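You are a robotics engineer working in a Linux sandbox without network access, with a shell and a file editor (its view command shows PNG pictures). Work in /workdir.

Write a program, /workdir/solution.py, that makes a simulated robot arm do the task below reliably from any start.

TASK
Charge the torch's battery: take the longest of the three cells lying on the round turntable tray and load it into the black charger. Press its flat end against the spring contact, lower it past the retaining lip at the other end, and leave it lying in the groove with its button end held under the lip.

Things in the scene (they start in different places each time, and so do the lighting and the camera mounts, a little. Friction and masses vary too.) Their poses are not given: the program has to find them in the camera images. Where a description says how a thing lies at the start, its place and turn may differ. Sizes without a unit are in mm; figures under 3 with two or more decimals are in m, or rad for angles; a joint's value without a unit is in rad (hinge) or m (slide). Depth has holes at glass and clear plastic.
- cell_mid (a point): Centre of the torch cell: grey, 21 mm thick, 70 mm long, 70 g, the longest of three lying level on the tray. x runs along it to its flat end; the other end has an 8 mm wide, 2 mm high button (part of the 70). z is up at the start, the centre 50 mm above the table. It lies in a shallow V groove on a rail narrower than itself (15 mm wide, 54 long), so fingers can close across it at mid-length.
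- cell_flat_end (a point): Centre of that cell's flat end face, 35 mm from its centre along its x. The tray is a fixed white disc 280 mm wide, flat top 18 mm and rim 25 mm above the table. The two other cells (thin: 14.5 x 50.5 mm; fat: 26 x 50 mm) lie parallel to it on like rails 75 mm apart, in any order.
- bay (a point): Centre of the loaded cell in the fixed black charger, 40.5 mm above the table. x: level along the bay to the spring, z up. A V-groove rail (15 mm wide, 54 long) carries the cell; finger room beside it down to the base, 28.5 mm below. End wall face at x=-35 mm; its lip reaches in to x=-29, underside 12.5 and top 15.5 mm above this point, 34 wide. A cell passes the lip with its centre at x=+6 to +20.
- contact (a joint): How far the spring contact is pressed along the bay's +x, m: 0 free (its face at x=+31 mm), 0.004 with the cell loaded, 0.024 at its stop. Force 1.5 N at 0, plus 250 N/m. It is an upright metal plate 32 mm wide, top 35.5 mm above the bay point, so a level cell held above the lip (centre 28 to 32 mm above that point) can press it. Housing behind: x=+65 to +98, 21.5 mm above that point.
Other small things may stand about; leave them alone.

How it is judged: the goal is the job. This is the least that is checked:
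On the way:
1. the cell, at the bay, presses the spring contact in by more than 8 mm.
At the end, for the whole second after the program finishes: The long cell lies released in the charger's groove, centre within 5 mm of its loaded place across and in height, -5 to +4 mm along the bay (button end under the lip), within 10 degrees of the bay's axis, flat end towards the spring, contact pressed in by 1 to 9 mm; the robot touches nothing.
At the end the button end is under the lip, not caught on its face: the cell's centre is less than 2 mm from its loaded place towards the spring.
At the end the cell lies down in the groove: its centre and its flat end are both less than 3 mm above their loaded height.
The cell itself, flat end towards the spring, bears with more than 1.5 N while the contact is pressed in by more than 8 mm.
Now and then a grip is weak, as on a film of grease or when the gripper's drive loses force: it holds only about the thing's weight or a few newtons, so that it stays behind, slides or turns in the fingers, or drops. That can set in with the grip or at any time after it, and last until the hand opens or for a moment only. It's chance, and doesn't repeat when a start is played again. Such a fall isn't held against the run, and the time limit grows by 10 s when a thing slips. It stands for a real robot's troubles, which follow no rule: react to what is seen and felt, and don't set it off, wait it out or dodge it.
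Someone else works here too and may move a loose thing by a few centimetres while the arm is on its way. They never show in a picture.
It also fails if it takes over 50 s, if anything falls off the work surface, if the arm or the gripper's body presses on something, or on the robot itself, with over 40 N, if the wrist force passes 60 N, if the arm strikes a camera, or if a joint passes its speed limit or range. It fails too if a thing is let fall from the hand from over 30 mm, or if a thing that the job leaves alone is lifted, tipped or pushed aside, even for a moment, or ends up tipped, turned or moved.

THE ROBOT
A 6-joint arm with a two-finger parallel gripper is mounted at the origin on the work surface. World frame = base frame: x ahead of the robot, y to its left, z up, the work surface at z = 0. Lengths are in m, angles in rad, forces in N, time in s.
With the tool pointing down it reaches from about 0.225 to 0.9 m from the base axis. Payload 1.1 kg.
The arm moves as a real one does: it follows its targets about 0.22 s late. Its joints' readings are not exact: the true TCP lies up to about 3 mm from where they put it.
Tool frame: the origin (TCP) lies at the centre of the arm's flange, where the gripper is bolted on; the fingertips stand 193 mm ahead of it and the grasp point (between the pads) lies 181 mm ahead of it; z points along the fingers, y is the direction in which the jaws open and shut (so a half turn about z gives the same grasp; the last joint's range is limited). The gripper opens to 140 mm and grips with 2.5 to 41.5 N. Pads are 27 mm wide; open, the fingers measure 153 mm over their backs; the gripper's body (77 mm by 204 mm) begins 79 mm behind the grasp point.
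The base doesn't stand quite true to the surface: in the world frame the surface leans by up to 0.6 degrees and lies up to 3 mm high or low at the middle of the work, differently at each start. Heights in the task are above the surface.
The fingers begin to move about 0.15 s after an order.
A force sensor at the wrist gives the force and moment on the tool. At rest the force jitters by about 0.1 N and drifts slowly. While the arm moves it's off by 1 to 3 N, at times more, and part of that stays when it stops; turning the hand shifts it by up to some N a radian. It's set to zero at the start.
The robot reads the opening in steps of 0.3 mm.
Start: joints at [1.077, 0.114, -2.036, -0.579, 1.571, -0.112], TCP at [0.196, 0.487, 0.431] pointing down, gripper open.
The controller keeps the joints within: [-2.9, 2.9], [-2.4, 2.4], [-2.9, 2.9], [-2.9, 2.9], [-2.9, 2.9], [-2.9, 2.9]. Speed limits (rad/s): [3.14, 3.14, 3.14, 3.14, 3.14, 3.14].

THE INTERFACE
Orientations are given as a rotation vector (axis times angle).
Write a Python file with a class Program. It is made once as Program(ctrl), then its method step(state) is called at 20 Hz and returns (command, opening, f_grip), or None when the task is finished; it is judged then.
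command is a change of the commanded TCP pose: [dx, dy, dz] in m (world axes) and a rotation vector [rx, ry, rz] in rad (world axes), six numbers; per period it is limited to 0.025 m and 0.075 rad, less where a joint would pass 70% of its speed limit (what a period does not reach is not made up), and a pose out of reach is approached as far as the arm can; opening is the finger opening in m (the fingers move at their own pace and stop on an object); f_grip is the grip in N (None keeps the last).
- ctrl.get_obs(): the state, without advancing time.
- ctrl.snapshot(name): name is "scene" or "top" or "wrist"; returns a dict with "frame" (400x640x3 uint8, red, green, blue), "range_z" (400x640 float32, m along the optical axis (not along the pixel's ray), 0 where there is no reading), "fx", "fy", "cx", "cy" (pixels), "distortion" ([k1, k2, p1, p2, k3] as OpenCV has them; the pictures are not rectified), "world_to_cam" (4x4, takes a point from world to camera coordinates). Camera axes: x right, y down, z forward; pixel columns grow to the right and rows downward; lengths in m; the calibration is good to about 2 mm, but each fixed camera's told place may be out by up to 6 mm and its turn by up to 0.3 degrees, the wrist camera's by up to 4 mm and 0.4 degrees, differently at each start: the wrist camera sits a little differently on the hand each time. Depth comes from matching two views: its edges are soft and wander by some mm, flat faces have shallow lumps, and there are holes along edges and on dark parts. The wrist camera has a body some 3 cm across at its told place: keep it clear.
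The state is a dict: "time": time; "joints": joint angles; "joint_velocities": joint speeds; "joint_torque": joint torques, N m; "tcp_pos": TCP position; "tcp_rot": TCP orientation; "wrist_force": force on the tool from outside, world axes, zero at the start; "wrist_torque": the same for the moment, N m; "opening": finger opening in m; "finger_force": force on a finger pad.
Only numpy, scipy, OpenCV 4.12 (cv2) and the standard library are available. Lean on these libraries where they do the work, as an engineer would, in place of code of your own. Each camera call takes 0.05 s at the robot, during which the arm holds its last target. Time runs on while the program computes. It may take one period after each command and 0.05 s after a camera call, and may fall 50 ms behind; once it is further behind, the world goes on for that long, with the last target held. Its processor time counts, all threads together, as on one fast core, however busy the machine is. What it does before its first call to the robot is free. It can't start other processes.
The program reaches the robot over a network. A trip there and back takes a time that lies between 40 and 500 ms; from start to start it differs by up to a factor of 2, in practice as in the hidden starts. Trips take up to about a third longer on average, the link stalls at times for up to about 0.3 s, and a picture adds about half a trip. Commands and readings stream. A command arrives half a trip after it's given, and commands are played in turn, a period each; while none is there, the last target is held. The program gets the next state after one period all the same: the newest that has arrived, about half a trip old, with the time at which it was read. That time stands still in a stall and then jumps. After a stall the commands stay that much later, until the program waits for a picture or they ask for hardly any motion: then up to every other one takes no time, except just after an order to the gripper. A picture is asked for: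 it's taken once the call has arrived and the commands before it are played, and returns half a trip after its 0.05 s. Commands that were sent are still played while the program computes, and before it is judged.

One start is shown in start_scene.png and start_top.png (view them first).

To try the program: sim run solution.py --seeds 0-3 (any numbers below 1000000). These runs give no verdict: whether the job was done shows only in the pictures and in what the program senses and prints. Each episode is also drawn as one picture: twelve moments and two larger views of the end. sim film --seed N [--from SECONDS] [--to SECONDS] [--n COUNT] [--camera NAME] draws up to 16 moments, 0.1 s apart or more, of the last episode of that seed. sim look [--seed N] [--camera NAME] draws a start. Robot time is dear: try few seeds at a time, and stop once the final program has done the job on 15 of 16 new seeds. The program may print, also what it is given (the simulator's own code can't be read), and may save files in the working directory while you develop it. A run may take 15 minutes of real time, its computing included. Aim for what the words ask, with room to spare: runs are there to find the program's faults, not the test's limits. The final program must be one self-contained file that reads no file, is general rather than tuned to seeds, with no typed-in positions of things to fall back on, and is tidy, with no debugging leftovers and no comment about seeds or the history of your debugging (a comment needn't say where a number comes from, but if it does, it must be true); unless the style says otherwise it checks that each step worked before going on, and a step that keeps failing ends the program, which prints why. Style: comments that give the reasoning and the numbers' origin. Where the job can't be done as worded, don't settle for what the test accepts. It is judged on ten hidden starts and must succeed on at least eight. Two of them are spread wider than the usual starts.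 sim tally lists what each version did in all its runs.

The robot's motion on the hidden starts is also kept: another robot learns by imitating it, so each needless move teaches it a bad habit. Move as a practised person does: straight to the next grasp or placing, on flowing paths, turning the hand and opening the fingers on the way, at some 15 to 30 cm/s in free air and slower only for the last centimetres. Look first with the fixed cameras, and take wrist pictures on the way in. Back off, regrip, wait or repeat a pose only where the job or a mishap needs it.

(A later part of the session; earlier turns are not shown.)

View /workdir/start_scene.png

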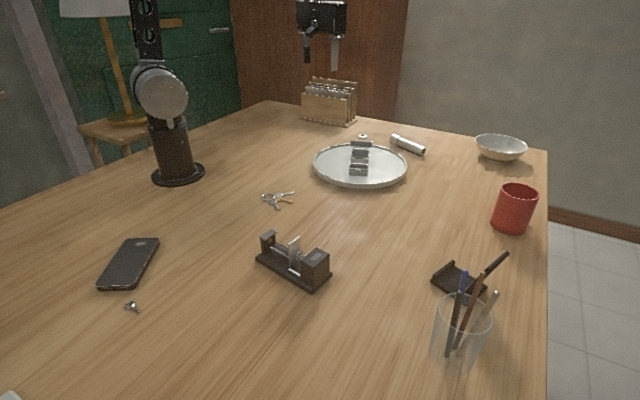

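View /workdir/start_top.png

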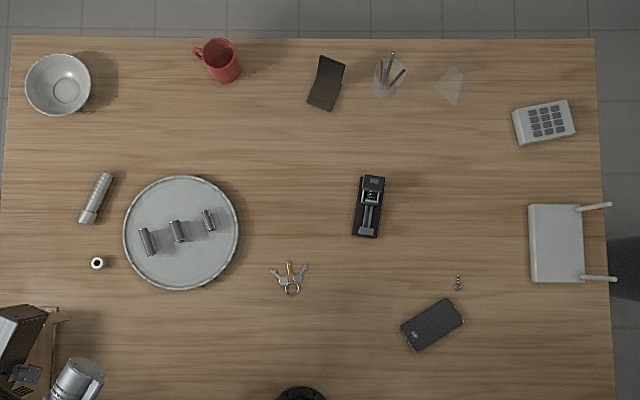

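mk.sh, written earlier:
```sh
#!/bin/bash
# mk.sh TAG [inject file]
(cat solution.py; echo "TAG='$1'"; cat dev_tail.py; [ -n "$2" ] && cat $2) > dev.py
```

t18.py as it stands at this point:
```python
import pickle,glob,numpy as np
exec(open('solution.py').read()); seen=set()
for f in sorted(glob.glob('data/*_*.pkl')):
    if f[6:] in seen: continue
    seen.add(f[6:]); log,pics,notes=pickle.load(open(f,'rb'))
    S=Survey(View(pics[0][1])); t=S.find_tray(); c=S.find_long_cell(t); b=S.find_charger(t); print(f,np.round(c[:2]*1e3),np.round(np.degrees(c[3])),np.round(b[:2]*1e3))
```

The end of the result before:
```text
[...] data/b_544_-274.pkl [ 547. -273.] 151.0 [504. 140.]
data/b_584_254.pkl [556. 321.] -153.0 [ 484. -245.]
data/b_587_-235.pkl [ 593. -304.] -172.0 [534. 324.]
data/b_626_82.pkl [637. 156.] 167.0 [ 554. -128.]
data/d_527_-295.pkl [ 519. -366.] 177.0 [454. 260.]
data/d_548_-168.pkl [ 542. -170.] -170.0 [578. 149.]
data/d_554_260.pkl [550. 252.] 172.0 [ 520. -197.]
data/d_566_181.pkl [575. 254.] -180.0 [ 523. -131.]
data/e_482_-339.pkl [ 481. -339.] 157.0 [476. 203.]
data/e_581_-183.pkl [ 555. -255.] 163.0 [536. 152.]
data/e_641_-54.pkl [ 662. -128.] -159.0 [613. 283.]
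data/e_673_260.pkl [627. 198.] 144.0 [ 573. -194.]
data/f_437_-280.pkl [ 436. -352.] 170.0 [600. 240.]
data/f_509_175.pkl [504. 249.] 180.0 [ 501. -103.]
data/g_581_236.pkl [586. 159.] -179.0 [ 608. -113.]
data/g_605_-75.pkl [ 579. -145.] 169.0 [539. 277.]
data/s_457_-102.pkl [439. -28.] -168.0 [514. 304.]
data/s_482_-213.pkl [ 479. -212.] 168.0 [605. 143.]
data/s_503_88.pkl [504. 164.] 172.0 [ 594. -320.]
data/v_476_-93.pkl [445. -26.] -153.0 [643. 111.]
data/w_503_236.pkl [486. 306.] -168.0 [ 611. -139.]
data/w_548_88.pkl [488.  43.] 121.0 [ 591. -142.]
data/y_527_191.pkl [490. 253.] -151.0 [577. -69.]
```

```bash
cd /workdir && time sim run solution.py --seeds 100-103
```

```text
seed 100: ran (11.55 s, 0.07 s of it while the program computed)
  peaks (forces smoothed over 0.04 s; joint_speed as a share of its limit): {'wrist_N': 16.65, 'joint_speed': 0.33}
  printed:
    The cell is loaded: seen 0.1 mm above its seat and 0.4 mm aside, with the contact 4.9 mm in.
seed 101: ran (11.39 s)
  peaks (forces smoothed over 0.04 s; joint_speed as a share of its limit): {'wrist_N': 11.18, 'joint_speed': 0.3}
  printed:
    The cell is loaded: seen 0.2 mm above its seat and 0.7 mm aside, with the contact 5.3 mm in.
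seed 102: ran (11.84 s)
  peaks (forces smoothed over 0.04 s; joint_speed as a share of its limit): {'wrist_N': 10.07, 'joint_speed': 0.16}
  printed:
    The cell is loaded: seen 0.1 mm above its seat and -0.3 mm aside, with the contact 5.2 mm in.
seed 103: ran (12.39 s)
  peaks (forces smoothed over 0.04 s; joint_speed as a share of its limit): {'wrist_N': 9.59, 'joint_speed': 0.23}
  printed:
    The cell is loaded: seen 0.1 mm above its seat and -0.3 mm aside, with the contact 5.0 mm in.
seed 100 drawn, picture: /workdir/pics/film_51_100.png
seed 101 drawn, picture: /workdir/pics/film_51_101.png
seed 102 drawn, picture: /workdir/pics/film_51_102.png
seed 103 drawn, picture: /workdir/pics/film_51_103.png
4 run

real	0m39.193s
user	0m0.047s
sys	0m0.020s
```

View /workdir/pics/film_51_100.png

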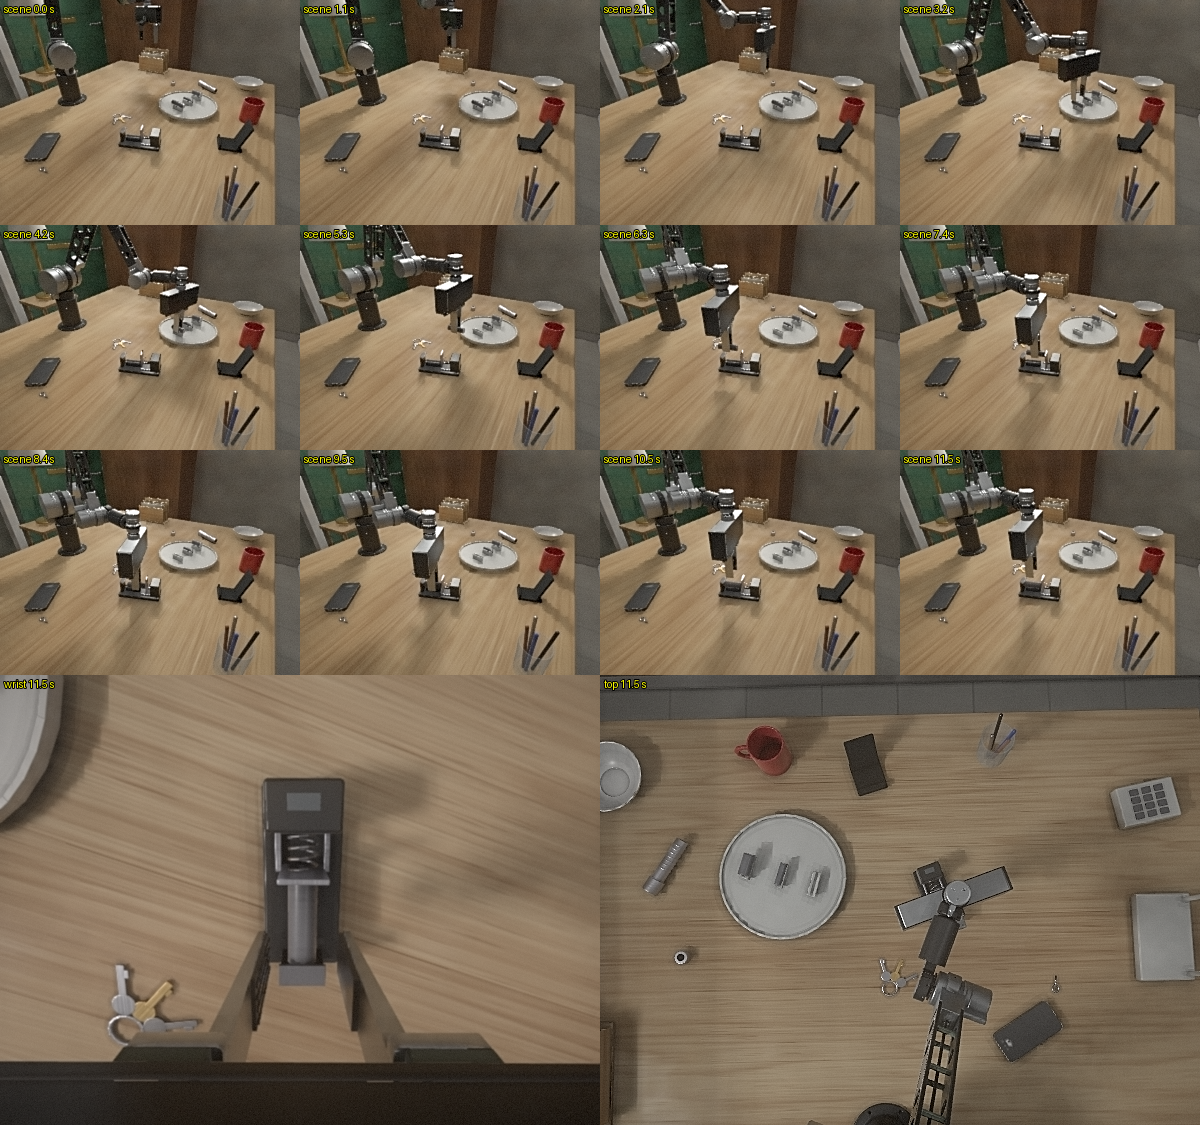

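```bash
cd /workdir && sim run solution.py --seeds 104-109 | grep -v drawn
```

```text
seed 104: ran (11.89 s)
  peaks (forces smoothed over 0.04 s; joint_speed as a share of its limit): {'wrist_N': 11.13, 'joint_speed': 0.17}
  printed:
    The cell is loaded: seen 0.2 mm above its seat and -0.5 mm aside, with the contact 4.7 mm in.
seed 105: ran (11.52 s)
  peaks (forces smoothed over 0.04 s; joint_speed as a share of its limit): {'wrist_N': 10.78, 'joint_speed': 0.2}
  printed:
    The cell is loaded: seen 0.1 mm above its seat and -0.3 mm aside, with the contact 4.3 mm in.
seed 106: ran (12.97 s)
  peaks (forces smoothed over 0.04 s; joint_speed as a share of its limit): {'wrist_N': 10.64, 'joint_speed': 0.26}
  printed:
    The cell is loaded: seen 0.5 mm above its seat and -0.8 mm aside, with the contact 4.9 mm in.
seed 107: ran (11.48 s)
  peaks (forces smoothed over 0.04 s; joint_speed as a share of its limit): {'wrist_N': 15.41, 'joint_speed': 0.18}
  printed:
    The cell is loaded: seen 0.0 mm above its seat and -0.3 mm aside, with the contact 5.0 mm in.
seed 108: ran (12.16 s)
  peaks (forces smoothed over 0.04 s; joint_speed as a share of its limit): {'wrist_N': 12.87, 'joint_speed': 0.21}
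  printed:
    The cell is loaded: seen 0.1 mm above its seat and -0.5 mm aside, with the contact 5.0 mm in.
seed 109: ran (13.44 s)
  peaks (forces smoothed over 0.04 s; joint_speed as a share of its limit): {'wrist_N': 9.0, 'joint_speed': 0.21}
  printed:
    The cell is loaded: seen 0.1 mm above its seat and 0.4 mm aside, with the contact 5.7 mm in.
6 run
```

```bash
cd /workdir && sim run solution.py --seeds 110-115 | grep -v drawn; sim tally | tail -40; ls pics | tail -20
```

```text
seed 110: ran (12.94 s)
  peaks (forces smoothed over 0.04 s; joint_speed as a share of its limit): {'wrist_N': 8.69, 'joint_speed': 0.2}
  printed:
    The cell is loaded: seen -0.0 mm above its seat and -0.6 mm aside, with the contact 5.1 mm in.
seed 111: ran (12.77 s)
  peaks (forces smoothed over 0.04 s; joint_speed as a share of its limit): {'wrist_N': 15.46, 'joint_speed': 0.16}
  printed:
    The cell is loaded: seen 0.1 mm above its seat and -0.6 mm aside, with the contact 4.6 mm in.
seed 112: ran (11.23 s)
  peaks (forces smoothed over 0.04 s; joint_speed as a share of its limit): {'wrist_N': 11.96, 'joint_speed': 0.24}
  printed:
    The cell is loaded: seen 0.2 mm above its seat and 0.6 mm aside, with the contact 3.8 mm in.
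seed 113: ran (22.3 s)
  peaks (forces smoothed over 0.04 s; joint_speed as a share of its limit): {'wrist_N': 11.02, 'joint_speed': 0.47}
  printed:
    10.7 s: the cell could only be taken by its ends, so it was set down on the tray.
    The cell is loaded: seen -0.1 mm above its seat and 0.3 mm aside, with the contact 4.9 mm in.
seed 114: ran (12.39 s)
  peaks (forces smoothed over 0.04 s; joint_speed as a share of its limit): {'wrist_N': 14.06, 'joint_speed': 0.22}
  printed:
    The cell is loaded: seen 0.0 mm above its seat and -0.3 mm aside, with the contact 4.5 mm in.
seed 115: ran (11.82 s)
  peaks (forces smoothed over 0.04 s; joint_speed as a share of its limit): {'wrist_N': 11.34, 'joint_speed': 0.49}
  printed:
    The cell is loaded: seen -0.0 mm above its seat and -0.1 mm aside, with the contact 5.2 mm in.
6 run
versions 1-5: 19 runs
version 6, dev.py: 3 runs, on seeds 9-11; peak wrist force 30 N, highest fall 0 mm, largest shift of a thing to be left alone 0 mm
version 7, dev.py: 2 runs, on seeds 12-13; peak wrist force 13 N, highest fall 1 mm, largest shift of a thing to be left alone 0 mm
version 8, dev.py: 3 runs, on seeds 14-16; peak wrist force 60 N, highest fall 73 mm, largest shift of a thing to be left alone 0 mm
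version 9, dev.py: 3 runs, on seeds 15-17; peak wrist force 12 N, highest fall 73 mm, largest shift of a thing to be left alone 0 mm
version 10, dev.py: 3 runs, on seeds 19-21; peak wrist force 13 N, highest fall 0 mm, largest shift of a thing to be left alone 0 mm
version 11, dev.py: 5 runs, on seeds 0,2,5,9,14; peak wrist force 3 N, highest fall 0 mm, largest shift of a thing to be left alone 0 mm
version 12, dev.py: 2 runs, on seeds 19,22; peak wrist force 11 N, highest fall 0 mm, largest shift of a thing to be left alone 0 mm
version 13, dev.py: 2 runs, on seeds 23-24; peak wrist force 13 N, highest fall 32 mm, largest shift of a thing to be left alone 1 mm
version 14, dev.py: 2 runs, on seeds 12,25; peak wrist force 11 N, highest fall 1 mm, largest shift of a thing to be left alone 0 mm
version 15, dev.py: 1 runs, on seeds 26; peak wrist force 11 N, highest fall 0 mm, largest shift of a thing to be left alone 0 mm
version 16, dev.py: 2 runs, on seeds 27-28; peak wrist force 14 N, highest fall 33 mm, largest shift of a thing to be left alone 0 mm
version 17, solution.py as it stands: 16 runs, on seeds 100-115; peak wrist force 17 N, highest fall 0 mm, largest shift of a thing to be left alone 0 mm
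look_13.png
look_14.png
look_15.png
look_16.png
look_17.png
look_18.png
look_19.png
look_2.png
look_20.png
look_21.png
look_22.png
look_3.png
look_4.png
look_5.png
look_6.png
look_7.png
look_8.png
look_9.png
part_0_15.png
part_1_16.png
```

```bash
cd /workdir && ls pics | grep _113; sim film --seed 113 --from 1.5 --to 9 --n 16 --camera wrist
```

```text
film_63_113.png
picture: /workdir/pics/part_2_113.png
```

View /workdir/pics/film_63_113.png

View /workdir/pics/part_2_113.png

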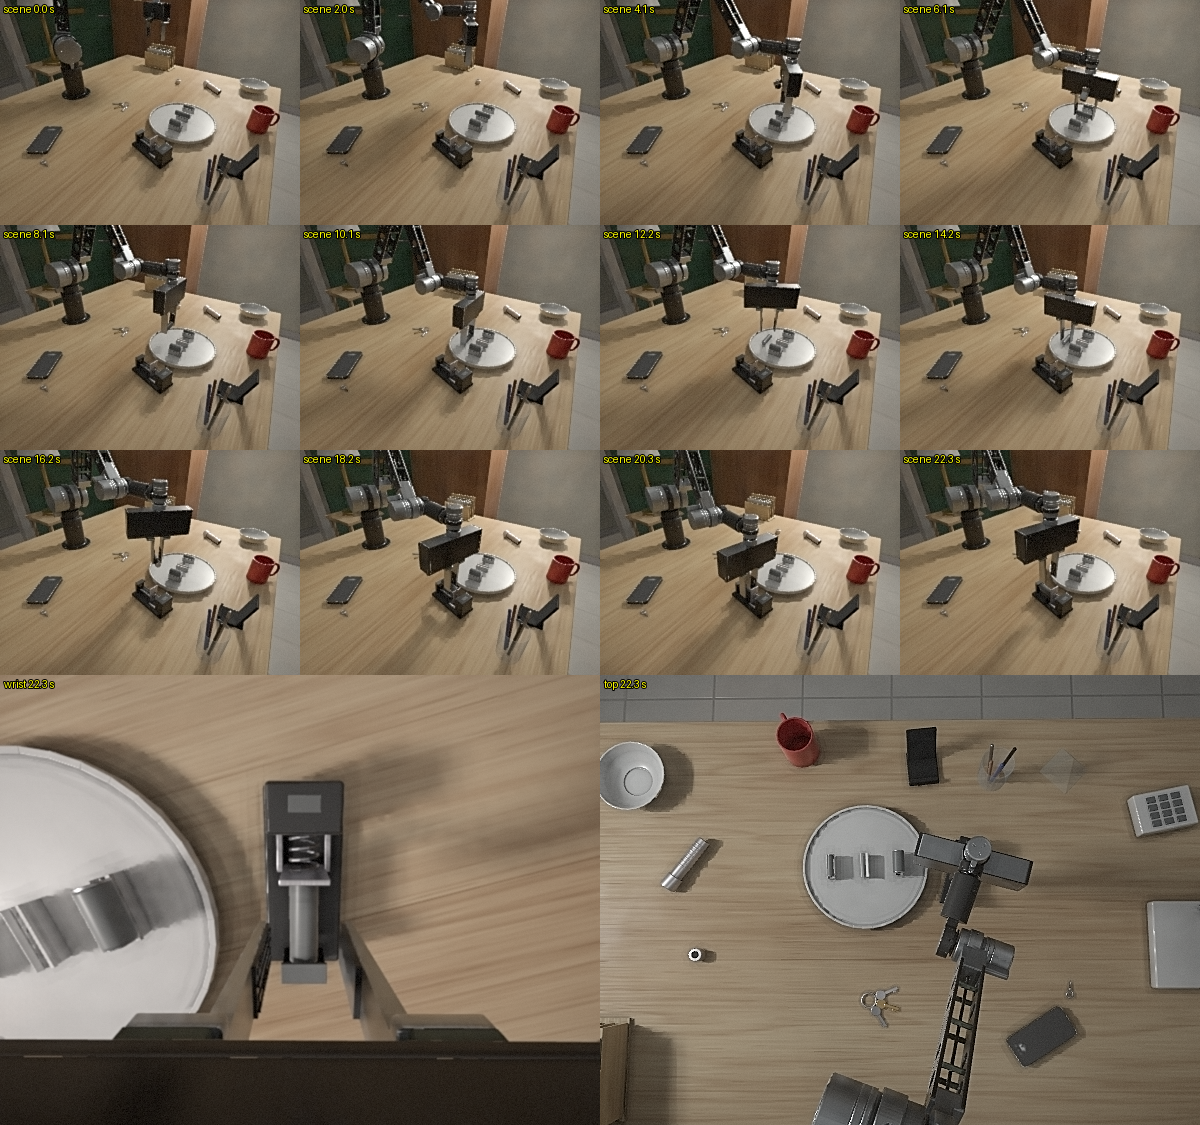

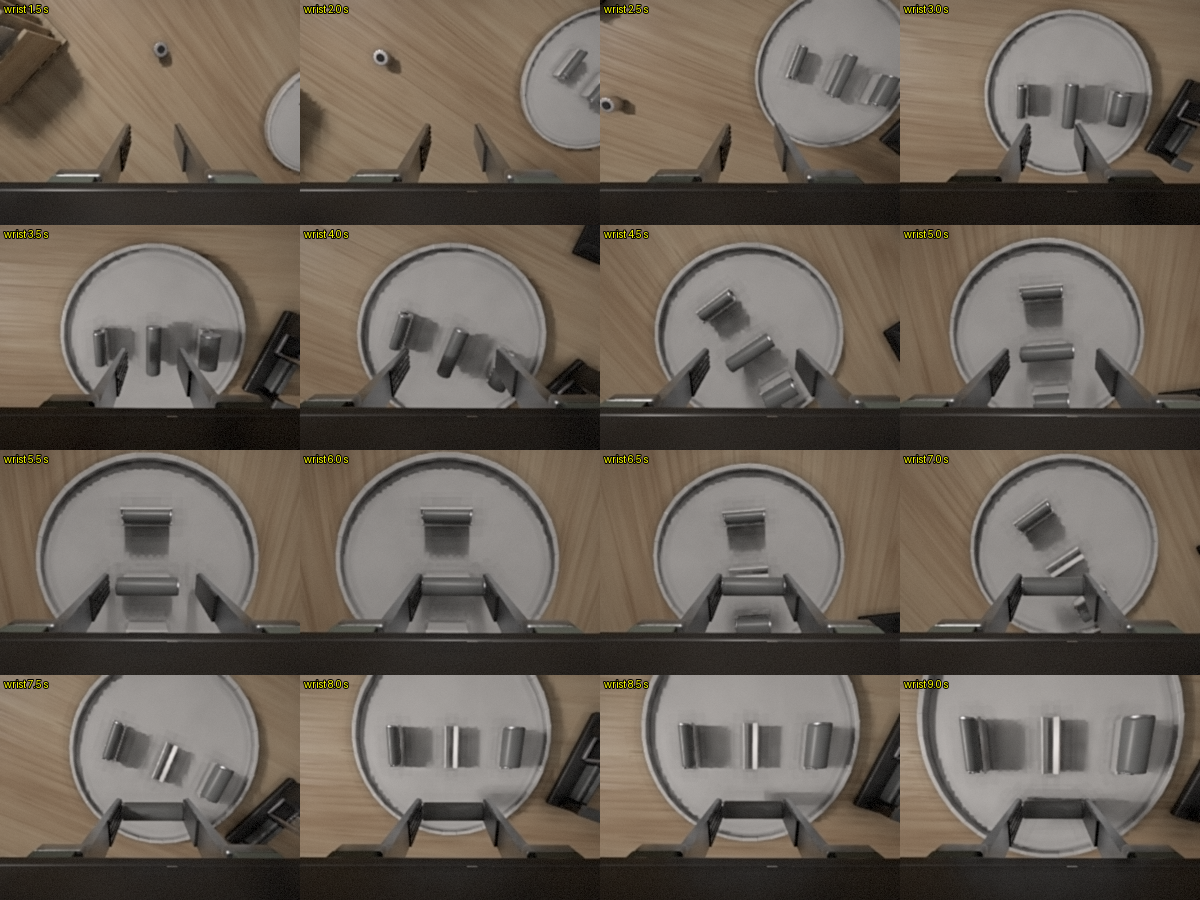

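```bash
cd /workdir && cat dev_tail.py; ./mk.sh z && sim run dev.py --seeds 113 | grep -v drawn; ls -t data | head -2
```

```text

# ---------------- development harness (not part of the solution)
import pickle, os, time, builtins
np.set_printoptions(precision=1, suppress=True, linewidth=200)
U=np.array([1e3,1e3,1e3,57.3,57.3])
_P=Program; NOTES=[]
def note(*a):
    s=' '.join(str(x) for x in a); NOTES.append(s); print(s)
def spy(name,fmt):
    f=globals()[name]
    def g(*a,**k):
        r=f(*a,**k); note('   ',name,fmt(r) if r is not None else None); return r
    globals()[name]=g
spy('find_cell',lambda r:r*U); spy('fit_bay',lambda r:r*U); spy('button_contrast',lambda r:round(r,3)); spy('contact_travel',lambda r:round(r*1e3,1)); spy('mount_error',lambda r:r*1e3)
spy('plan_grasp',lambda r:(r[0]*U,round(r[1],3))); spy('newcomers',lambda r:[c*U for c in r])
class Spy:
    def __init__(s,c,p): s.c=c; s.p=p
    def snapshot(s,n):
        x=s.c.snapshot(n); s.p.pics.append((n,x,len(s.p.log),s.p.phase)); return x
class Program(_P):
    def __init__(s,c):
        s.log=[]; s.pics=[]; s.phase=''; s.count={}; _P.__init__(s,Spy(c,s))
    def inject(s,r): return r
    def step(s,st):
        r=_P.step(s,st)
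        if r is not None: r=s.inject(r)
        s.log.append((st,s.arm.pose.copy(),s.arm.measured(),s.phase,getattr(s,'bay',None),s.held,r))
        if r is None:
            if s.cell is not None and hasattr(s,'bay'): note('final cell in bay',relative(s.bay,s.cell)*U)
            x,y=(s.tray[:2]*1e3).astype(int) if hasattr(s,'tray') else (0,0)
            name=f'/workdir/data/{TAG}_{x}_{y}.pkl'; print(name)
            pickle.dump((s.log,s.pics,NOTES),open(name,'wb'))
        return r
def phase(n):
    f=getattr(_P,n)
    def g(s,*a,**k):
        old=s.phase; s.phase=n; s.count[n]=s.count.get(n,0)+1; s.t0=s.arm.state['time']
        note('%.2f'%s.arm.state['time'],n,'held',None if s.held is None else s.held*U, *(('cell',s.cell*U,'bay',s.bay*U) if n=='pick' else ()))
        r=yield from f(s,*a,**k); s.phase=old; return r
    setattr(Program,n,g)
for n in ('pick','bring_to_bay','press','seat','withdraw','leave_in_bay','set_on_tray','search'): phase(n)
g_581_236.pkl
g_605_-75.pkl
```

```bash
cd /workdir && ls -l dev.py; ./mk.sh z; sim run dev.py --seeds 113 | grep -v drawn; ls -t data | head -2
```

```text
-rw-r--r-- 1 agent agent 53964 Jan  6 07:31 dev.py
seed 113: ran (21.66 s, 0.05 s of it while the program computed)
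  peaks (forces smoothed over 0.04 s; joint_speed as a share of its limit): {'wrist_N': 11.66, 'joint_speed': 0.48}
  printed:
        mount_error [0.  0.4 0. ]
    0.00 pick held None cell [598.1  72.7  50.    3.7  -0. ] bay [ 564.4 -137.4   40.5  -17.     0. ]
        find_cell [602.2  71.5  54.5   3.7   0.2]
        button_contrast 0.029
        plan_grasp (array([ 0.,  0.,  0., 90.,  0.]), 0.1)
    5.78 set_on_tray held [  0.    0.    0.  -90.    0.2]
    9.9 s: the cell could only be taken by its ends, so it was set down on the tray.
    9.93 pick held [  0.   0.   0. -90.   0.] cell [525.2  65.8  33.1 -86.3   0. ] bay [ 564.4 -137.4   40.5  -17.     0. ]
        find_cell [526.3  60.1  32.8  93.2  -0.1]
        find_cell [525.5  59.6  32.8  93.7  -0.6]
        plan_grasp (array([0. , 0. , 5.4, 0. , 0. ]), 0.035)
        find_cell [523.8  59.8  70.4  93.4   0.1]
        button_contrast 0.042
    14.15 bring_to_bay held [-0.   0.  -5.4  0.  -0. ]
        fit_bay [ 558.5 -139.1   44.1  -14.2    0.1]
        find_cell [ 550.1 -124.6  121.4  -19.9   -0.8]
    15.76 press held [-0.5 -0.8 -6.3  0.  -0.8]
    17.17 seat held [-0.5 -0.8 -6.3  0.  -0.8]
    19.17 withdraw held [-0.5 -0.8 -6.3  0.  -0.8]
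        find_cell [ 558.  -138.7   44.1  -13.4   -0.2]
        contact_travel 5.0
    The cell is loaded: seen -0.0 mm above its seat and 0.3 mm aside, with the contact 5.0 mm in.
    final cell in bay [-0.6  0.3 -0.   0.8 -0.2]
    /workdir/data/z_605_70.pkl
1 run
z_605_70.pkl
g_581_236.pkl
```

```bash
cd /workdir && cat > t19.py <<'EOF'
import pickle,glob,sys,numpy as np
exec(open('solution.py').read()); np.set_printoptions(precision=1,suppress=True,linewidth=200)
def load(f):
    log,pics,notes=pickle.load(open(f,'rb'))
    S=Survey(View(pics[0][1])); t=S.find_tray(); c=facing(S.find_long_cell(t),0)
    arm=Arm(log[0][0]); w=[p for p in pics if p[0]=='wrist']
    v=View(w[0][1]); hand=arm.hand_frame(); told=np.linalg.inv(hand)@v.camera; mount=told.copy(); mount[:3,3]-=mount_error(v,hand,log[0][0]['opening'])
    shot=w[1][1]; hand=np.linalg.inv(told@shot['world_to_cam']); view=View(shot,hand@mount)
    cell=find_cell(view,c[:3],.075,S.find_charger(t))
    return S,view,hand,None if cell is None else facing(cell,c[3])
if __name__=='__main__':
  seen=set()
  for f in sorted(glob.glob('data/*_*.pkl')):
    if f[6:] in seen: continue
    seen.add(f[6:])
    try: S,view,hand,cell=load(f)
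    except IndexError: continue
    if cell is None: print(f,'none'); continue
    window=view.window(cell[:3],.07)
    steep = cv2.morphologyEx(view.depth[window], cv2.MORPH_GRADIENT, np.ones((3, 3), np.uint8)) > 4 * MM
    P=view.cloud[window][view.valid[window]&~steep]
    H=into(frame(pose_of(hand)),P)*1e3; C=into(frame(cell),P)*1e3
    keep=(np.abs(H[:,0])>17)|(H[:,2]<-15)
    bad=keep&(np.abs(C[:,0])<22)&(np.abs(C[:,1])>14.5)&(np.abs(C[:,1])<33.5)&(C[:,2]>-14)
    fing=(H[:,2]>-20)&(H[:,2]<45)
    pg=plan_grasp(view,pose_of(hand),cell,S.obstacles)
    print(f,'plan',pg[0][:4]*1e3,round(pg[1]*1e3),'bad',bad.sum(),(H[bad].min(0),H[bad].max(0)) if bad.any() else '', 'finger x',np.percentile(H[fing,0],[0,100]),'zmin %.1f'%H[fing,2].min(), 'hand in cell',relative(cell,pose_of(hand))[:3]*1e3)
EOF
python3 t19.py
```

```text
data/a_503_104.pkl plan [0. 0. 0. 0.] 49 bad 0  finger x [-4.2 11.8] zmin -3.1 hand in cell [-7.   1.8 62. ]
data/a_563_-124.pkl plan [0. 0. 0. 0.] 49 bad 0  finger x [-0.5 13.3] zmin -3.9 hand in cell [-10.6  22.2  63.9]
data/a_641_74.pkl plan [0. 0. 0. 0.] 49 bad 0  finger x [-2.6 12.4] zmin -4.0 hand in cell [-6.8  2.8 59.7]
data/b_419_-154.pkl plan [0. 0. 0. 0.] 49 bad 0  finger x [-3.3 15.1] zmin -4.5 hand in cell [-4.5  5.6 68.3]
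data/b_538_278.pkl plan [0. 0. 0. 0.] 49 bad 0  finger x [-7.7 13.7] zmin -3.7 hand in cell [-1.6 -5.9 55.9]
data/b_544_-274.pkl plan [0. 0. 0. 0.] 49 bad 0  finger x [-0.2 14.6] zmin -1.4 hand in cell [-7.5  5.  64.6]
data/b_584_254.pkl plan [0. 0. 0. 0.] 49 bad 0  finger x [ 1.1 14.8] zmin -3.9 hand in cell [-12.8   4.3  63.5]
data/b_587_-235.pkl plan [0. 0. 0. 0.] 49 bad 21 (array([ 17. , -31.6,  27.7]), array([ 17.4, -28.6,  64.1])) finger x [ 4.1 17.3] zmin -1.9 hand in cell [-16.7  14.6  66.7]
data/b_626_82.pkl plan [0. 0. 0. 0.] 49 bad 0  finger x [-2.3 14.5] zmin -0.8 hand in cell [-13.4   1.7  63.2]
data/d_527_-295.pkl plan [0. 0. 0. 0.] 49 bad 0  finger x [-4.7 12.5] zmin -4.9 hand in cell [-9.1 15.3 63.8]
data/d_548_-168.pkl plan [0. 0. 0. 0.] 49 bad 0  finger x [ 1.4 12.6] zmin -2.9 hand in cell [-12.7   6.8  65.2]
data/d_554_260.pkl plan [0. 0. 0. 0.] 49 bad 0  finger x [ 6.1 16.5] zmin -1.2 hand in cell [-19.1   6.   61.9]
data/d_566_181.pkl plan [0. 0. 0. 0.] 49 bad 0  finger x [-2.5 15.2] zmin -3.6 hand in cell [-13.6   5.3  64.6]
data/e_482_-339.pkl plan [0. 0. 0. 0.] 49 bad 0  finger x [-2.  14.6] zmin -2.4 hand in cell [-7.8  3.4 64.5]
data/e_581_-183.pkl plan [0. 0. 0. 0.] 49 bad 0  finger x [-0.1 13.5] zmin -3.8 hand in cell [-7.7 15.1 67.8]
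data/e_641_-54.pkl plan [0. 0. 0. 0.] 49 bad 0  finger x [ 0.8 13.5] zmin 0.0 hand in cell [-9.8  5.9 69.1]
data/e_673_260.pkl plan [0. 0. 0. 0.] 49 bad 0  finger x [ 3.1 15.3] zmin -1.9 hand in cell [-13.6   6.4  66.1]
data/f_437_-280.pkl plan [0. 0. 0. 0.] 49 bad 22 (array([ 17. , -32.9,  51.7]), array([ 17.7, -31.9,  65.5])) finger x [ 4.1 17.7] zmin -3.3 hand in cell [-13.2  19.   67. ]
data/f_509_175.pkl plan [0. 0. 0. 0.] 49 bad 0  finger x [-3.1 13.6] zmin -3.9 hand in cell [-7.5  1.3 66.6]
data/g_581_236.pkl plan [0. 0. 0. 0.] 49 bad 0  finger x [ 0.8 16.1] zmin -3.7 hand in cell [-12.7  11.   63.8]
data/g_605_-75.pkl plan [0. 0. 0. 0.] 49 bad 0  finger x [-3.5 14.7] zmin -5.0 hand in cell [-5.9  3.  62.8]
data/s_457_-102.pkl plan [0. 0. 0. 0.] 49 bad 0  finger x [-4.7 16.2] zmin -3.9 hand in cell [-4.5 15.1 67.6]
data/s_482_-213.pkl plan [0. 0. 0. 0.] 49 bad 0  finger x [-1.4 14.7] zmin -3.8 hand in cell [-7.9 11.8 63.7]
data/s_503_88.pkl plan [0. 0. 0. 0.] 49 bad 0  finger x [ 0.3 13.4] zmin -4.0 hand in cell [-14.2   6.3  67.2]
data/v_476_-93.pkl plan [0. 0. 0. 0.] 49 bad 0  finger x [-4.3 14.8] zmin -4.1 hand in cell [ 5.   7.4 66.2]
data/w_503_236.pkl plan [0. 0. 0. 0.] 49 bad 0  finger x [-3.3 12.7] zmin -2.5 hand in cell [-6.1  4.6 63.1]
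data/w_548_88.pkl plan [0. 0. 0. 0.] 49 bad 0  finger x [-1.3 11.7] zmin -3.5 hand in cell [-10.9  -5.   68.1]
data/y_527_191.pkl plan [0. 0. 0. 0.] 49 bad 0  finger x [ 0.2 11.5] zmin -2.6 hand in cell [-4.1 11.  71.3]
data/z_605_70.pkl plan [   0.     0.     0.  1570.8] 100 bad 444 (array([ 17. , -33.1,   4.8]), array([ 18.5, -26. ,  70.1])) finger x [ 1.  18.4] zmin 2.0 hand in cell [-12.3  10.4  61.5]
```

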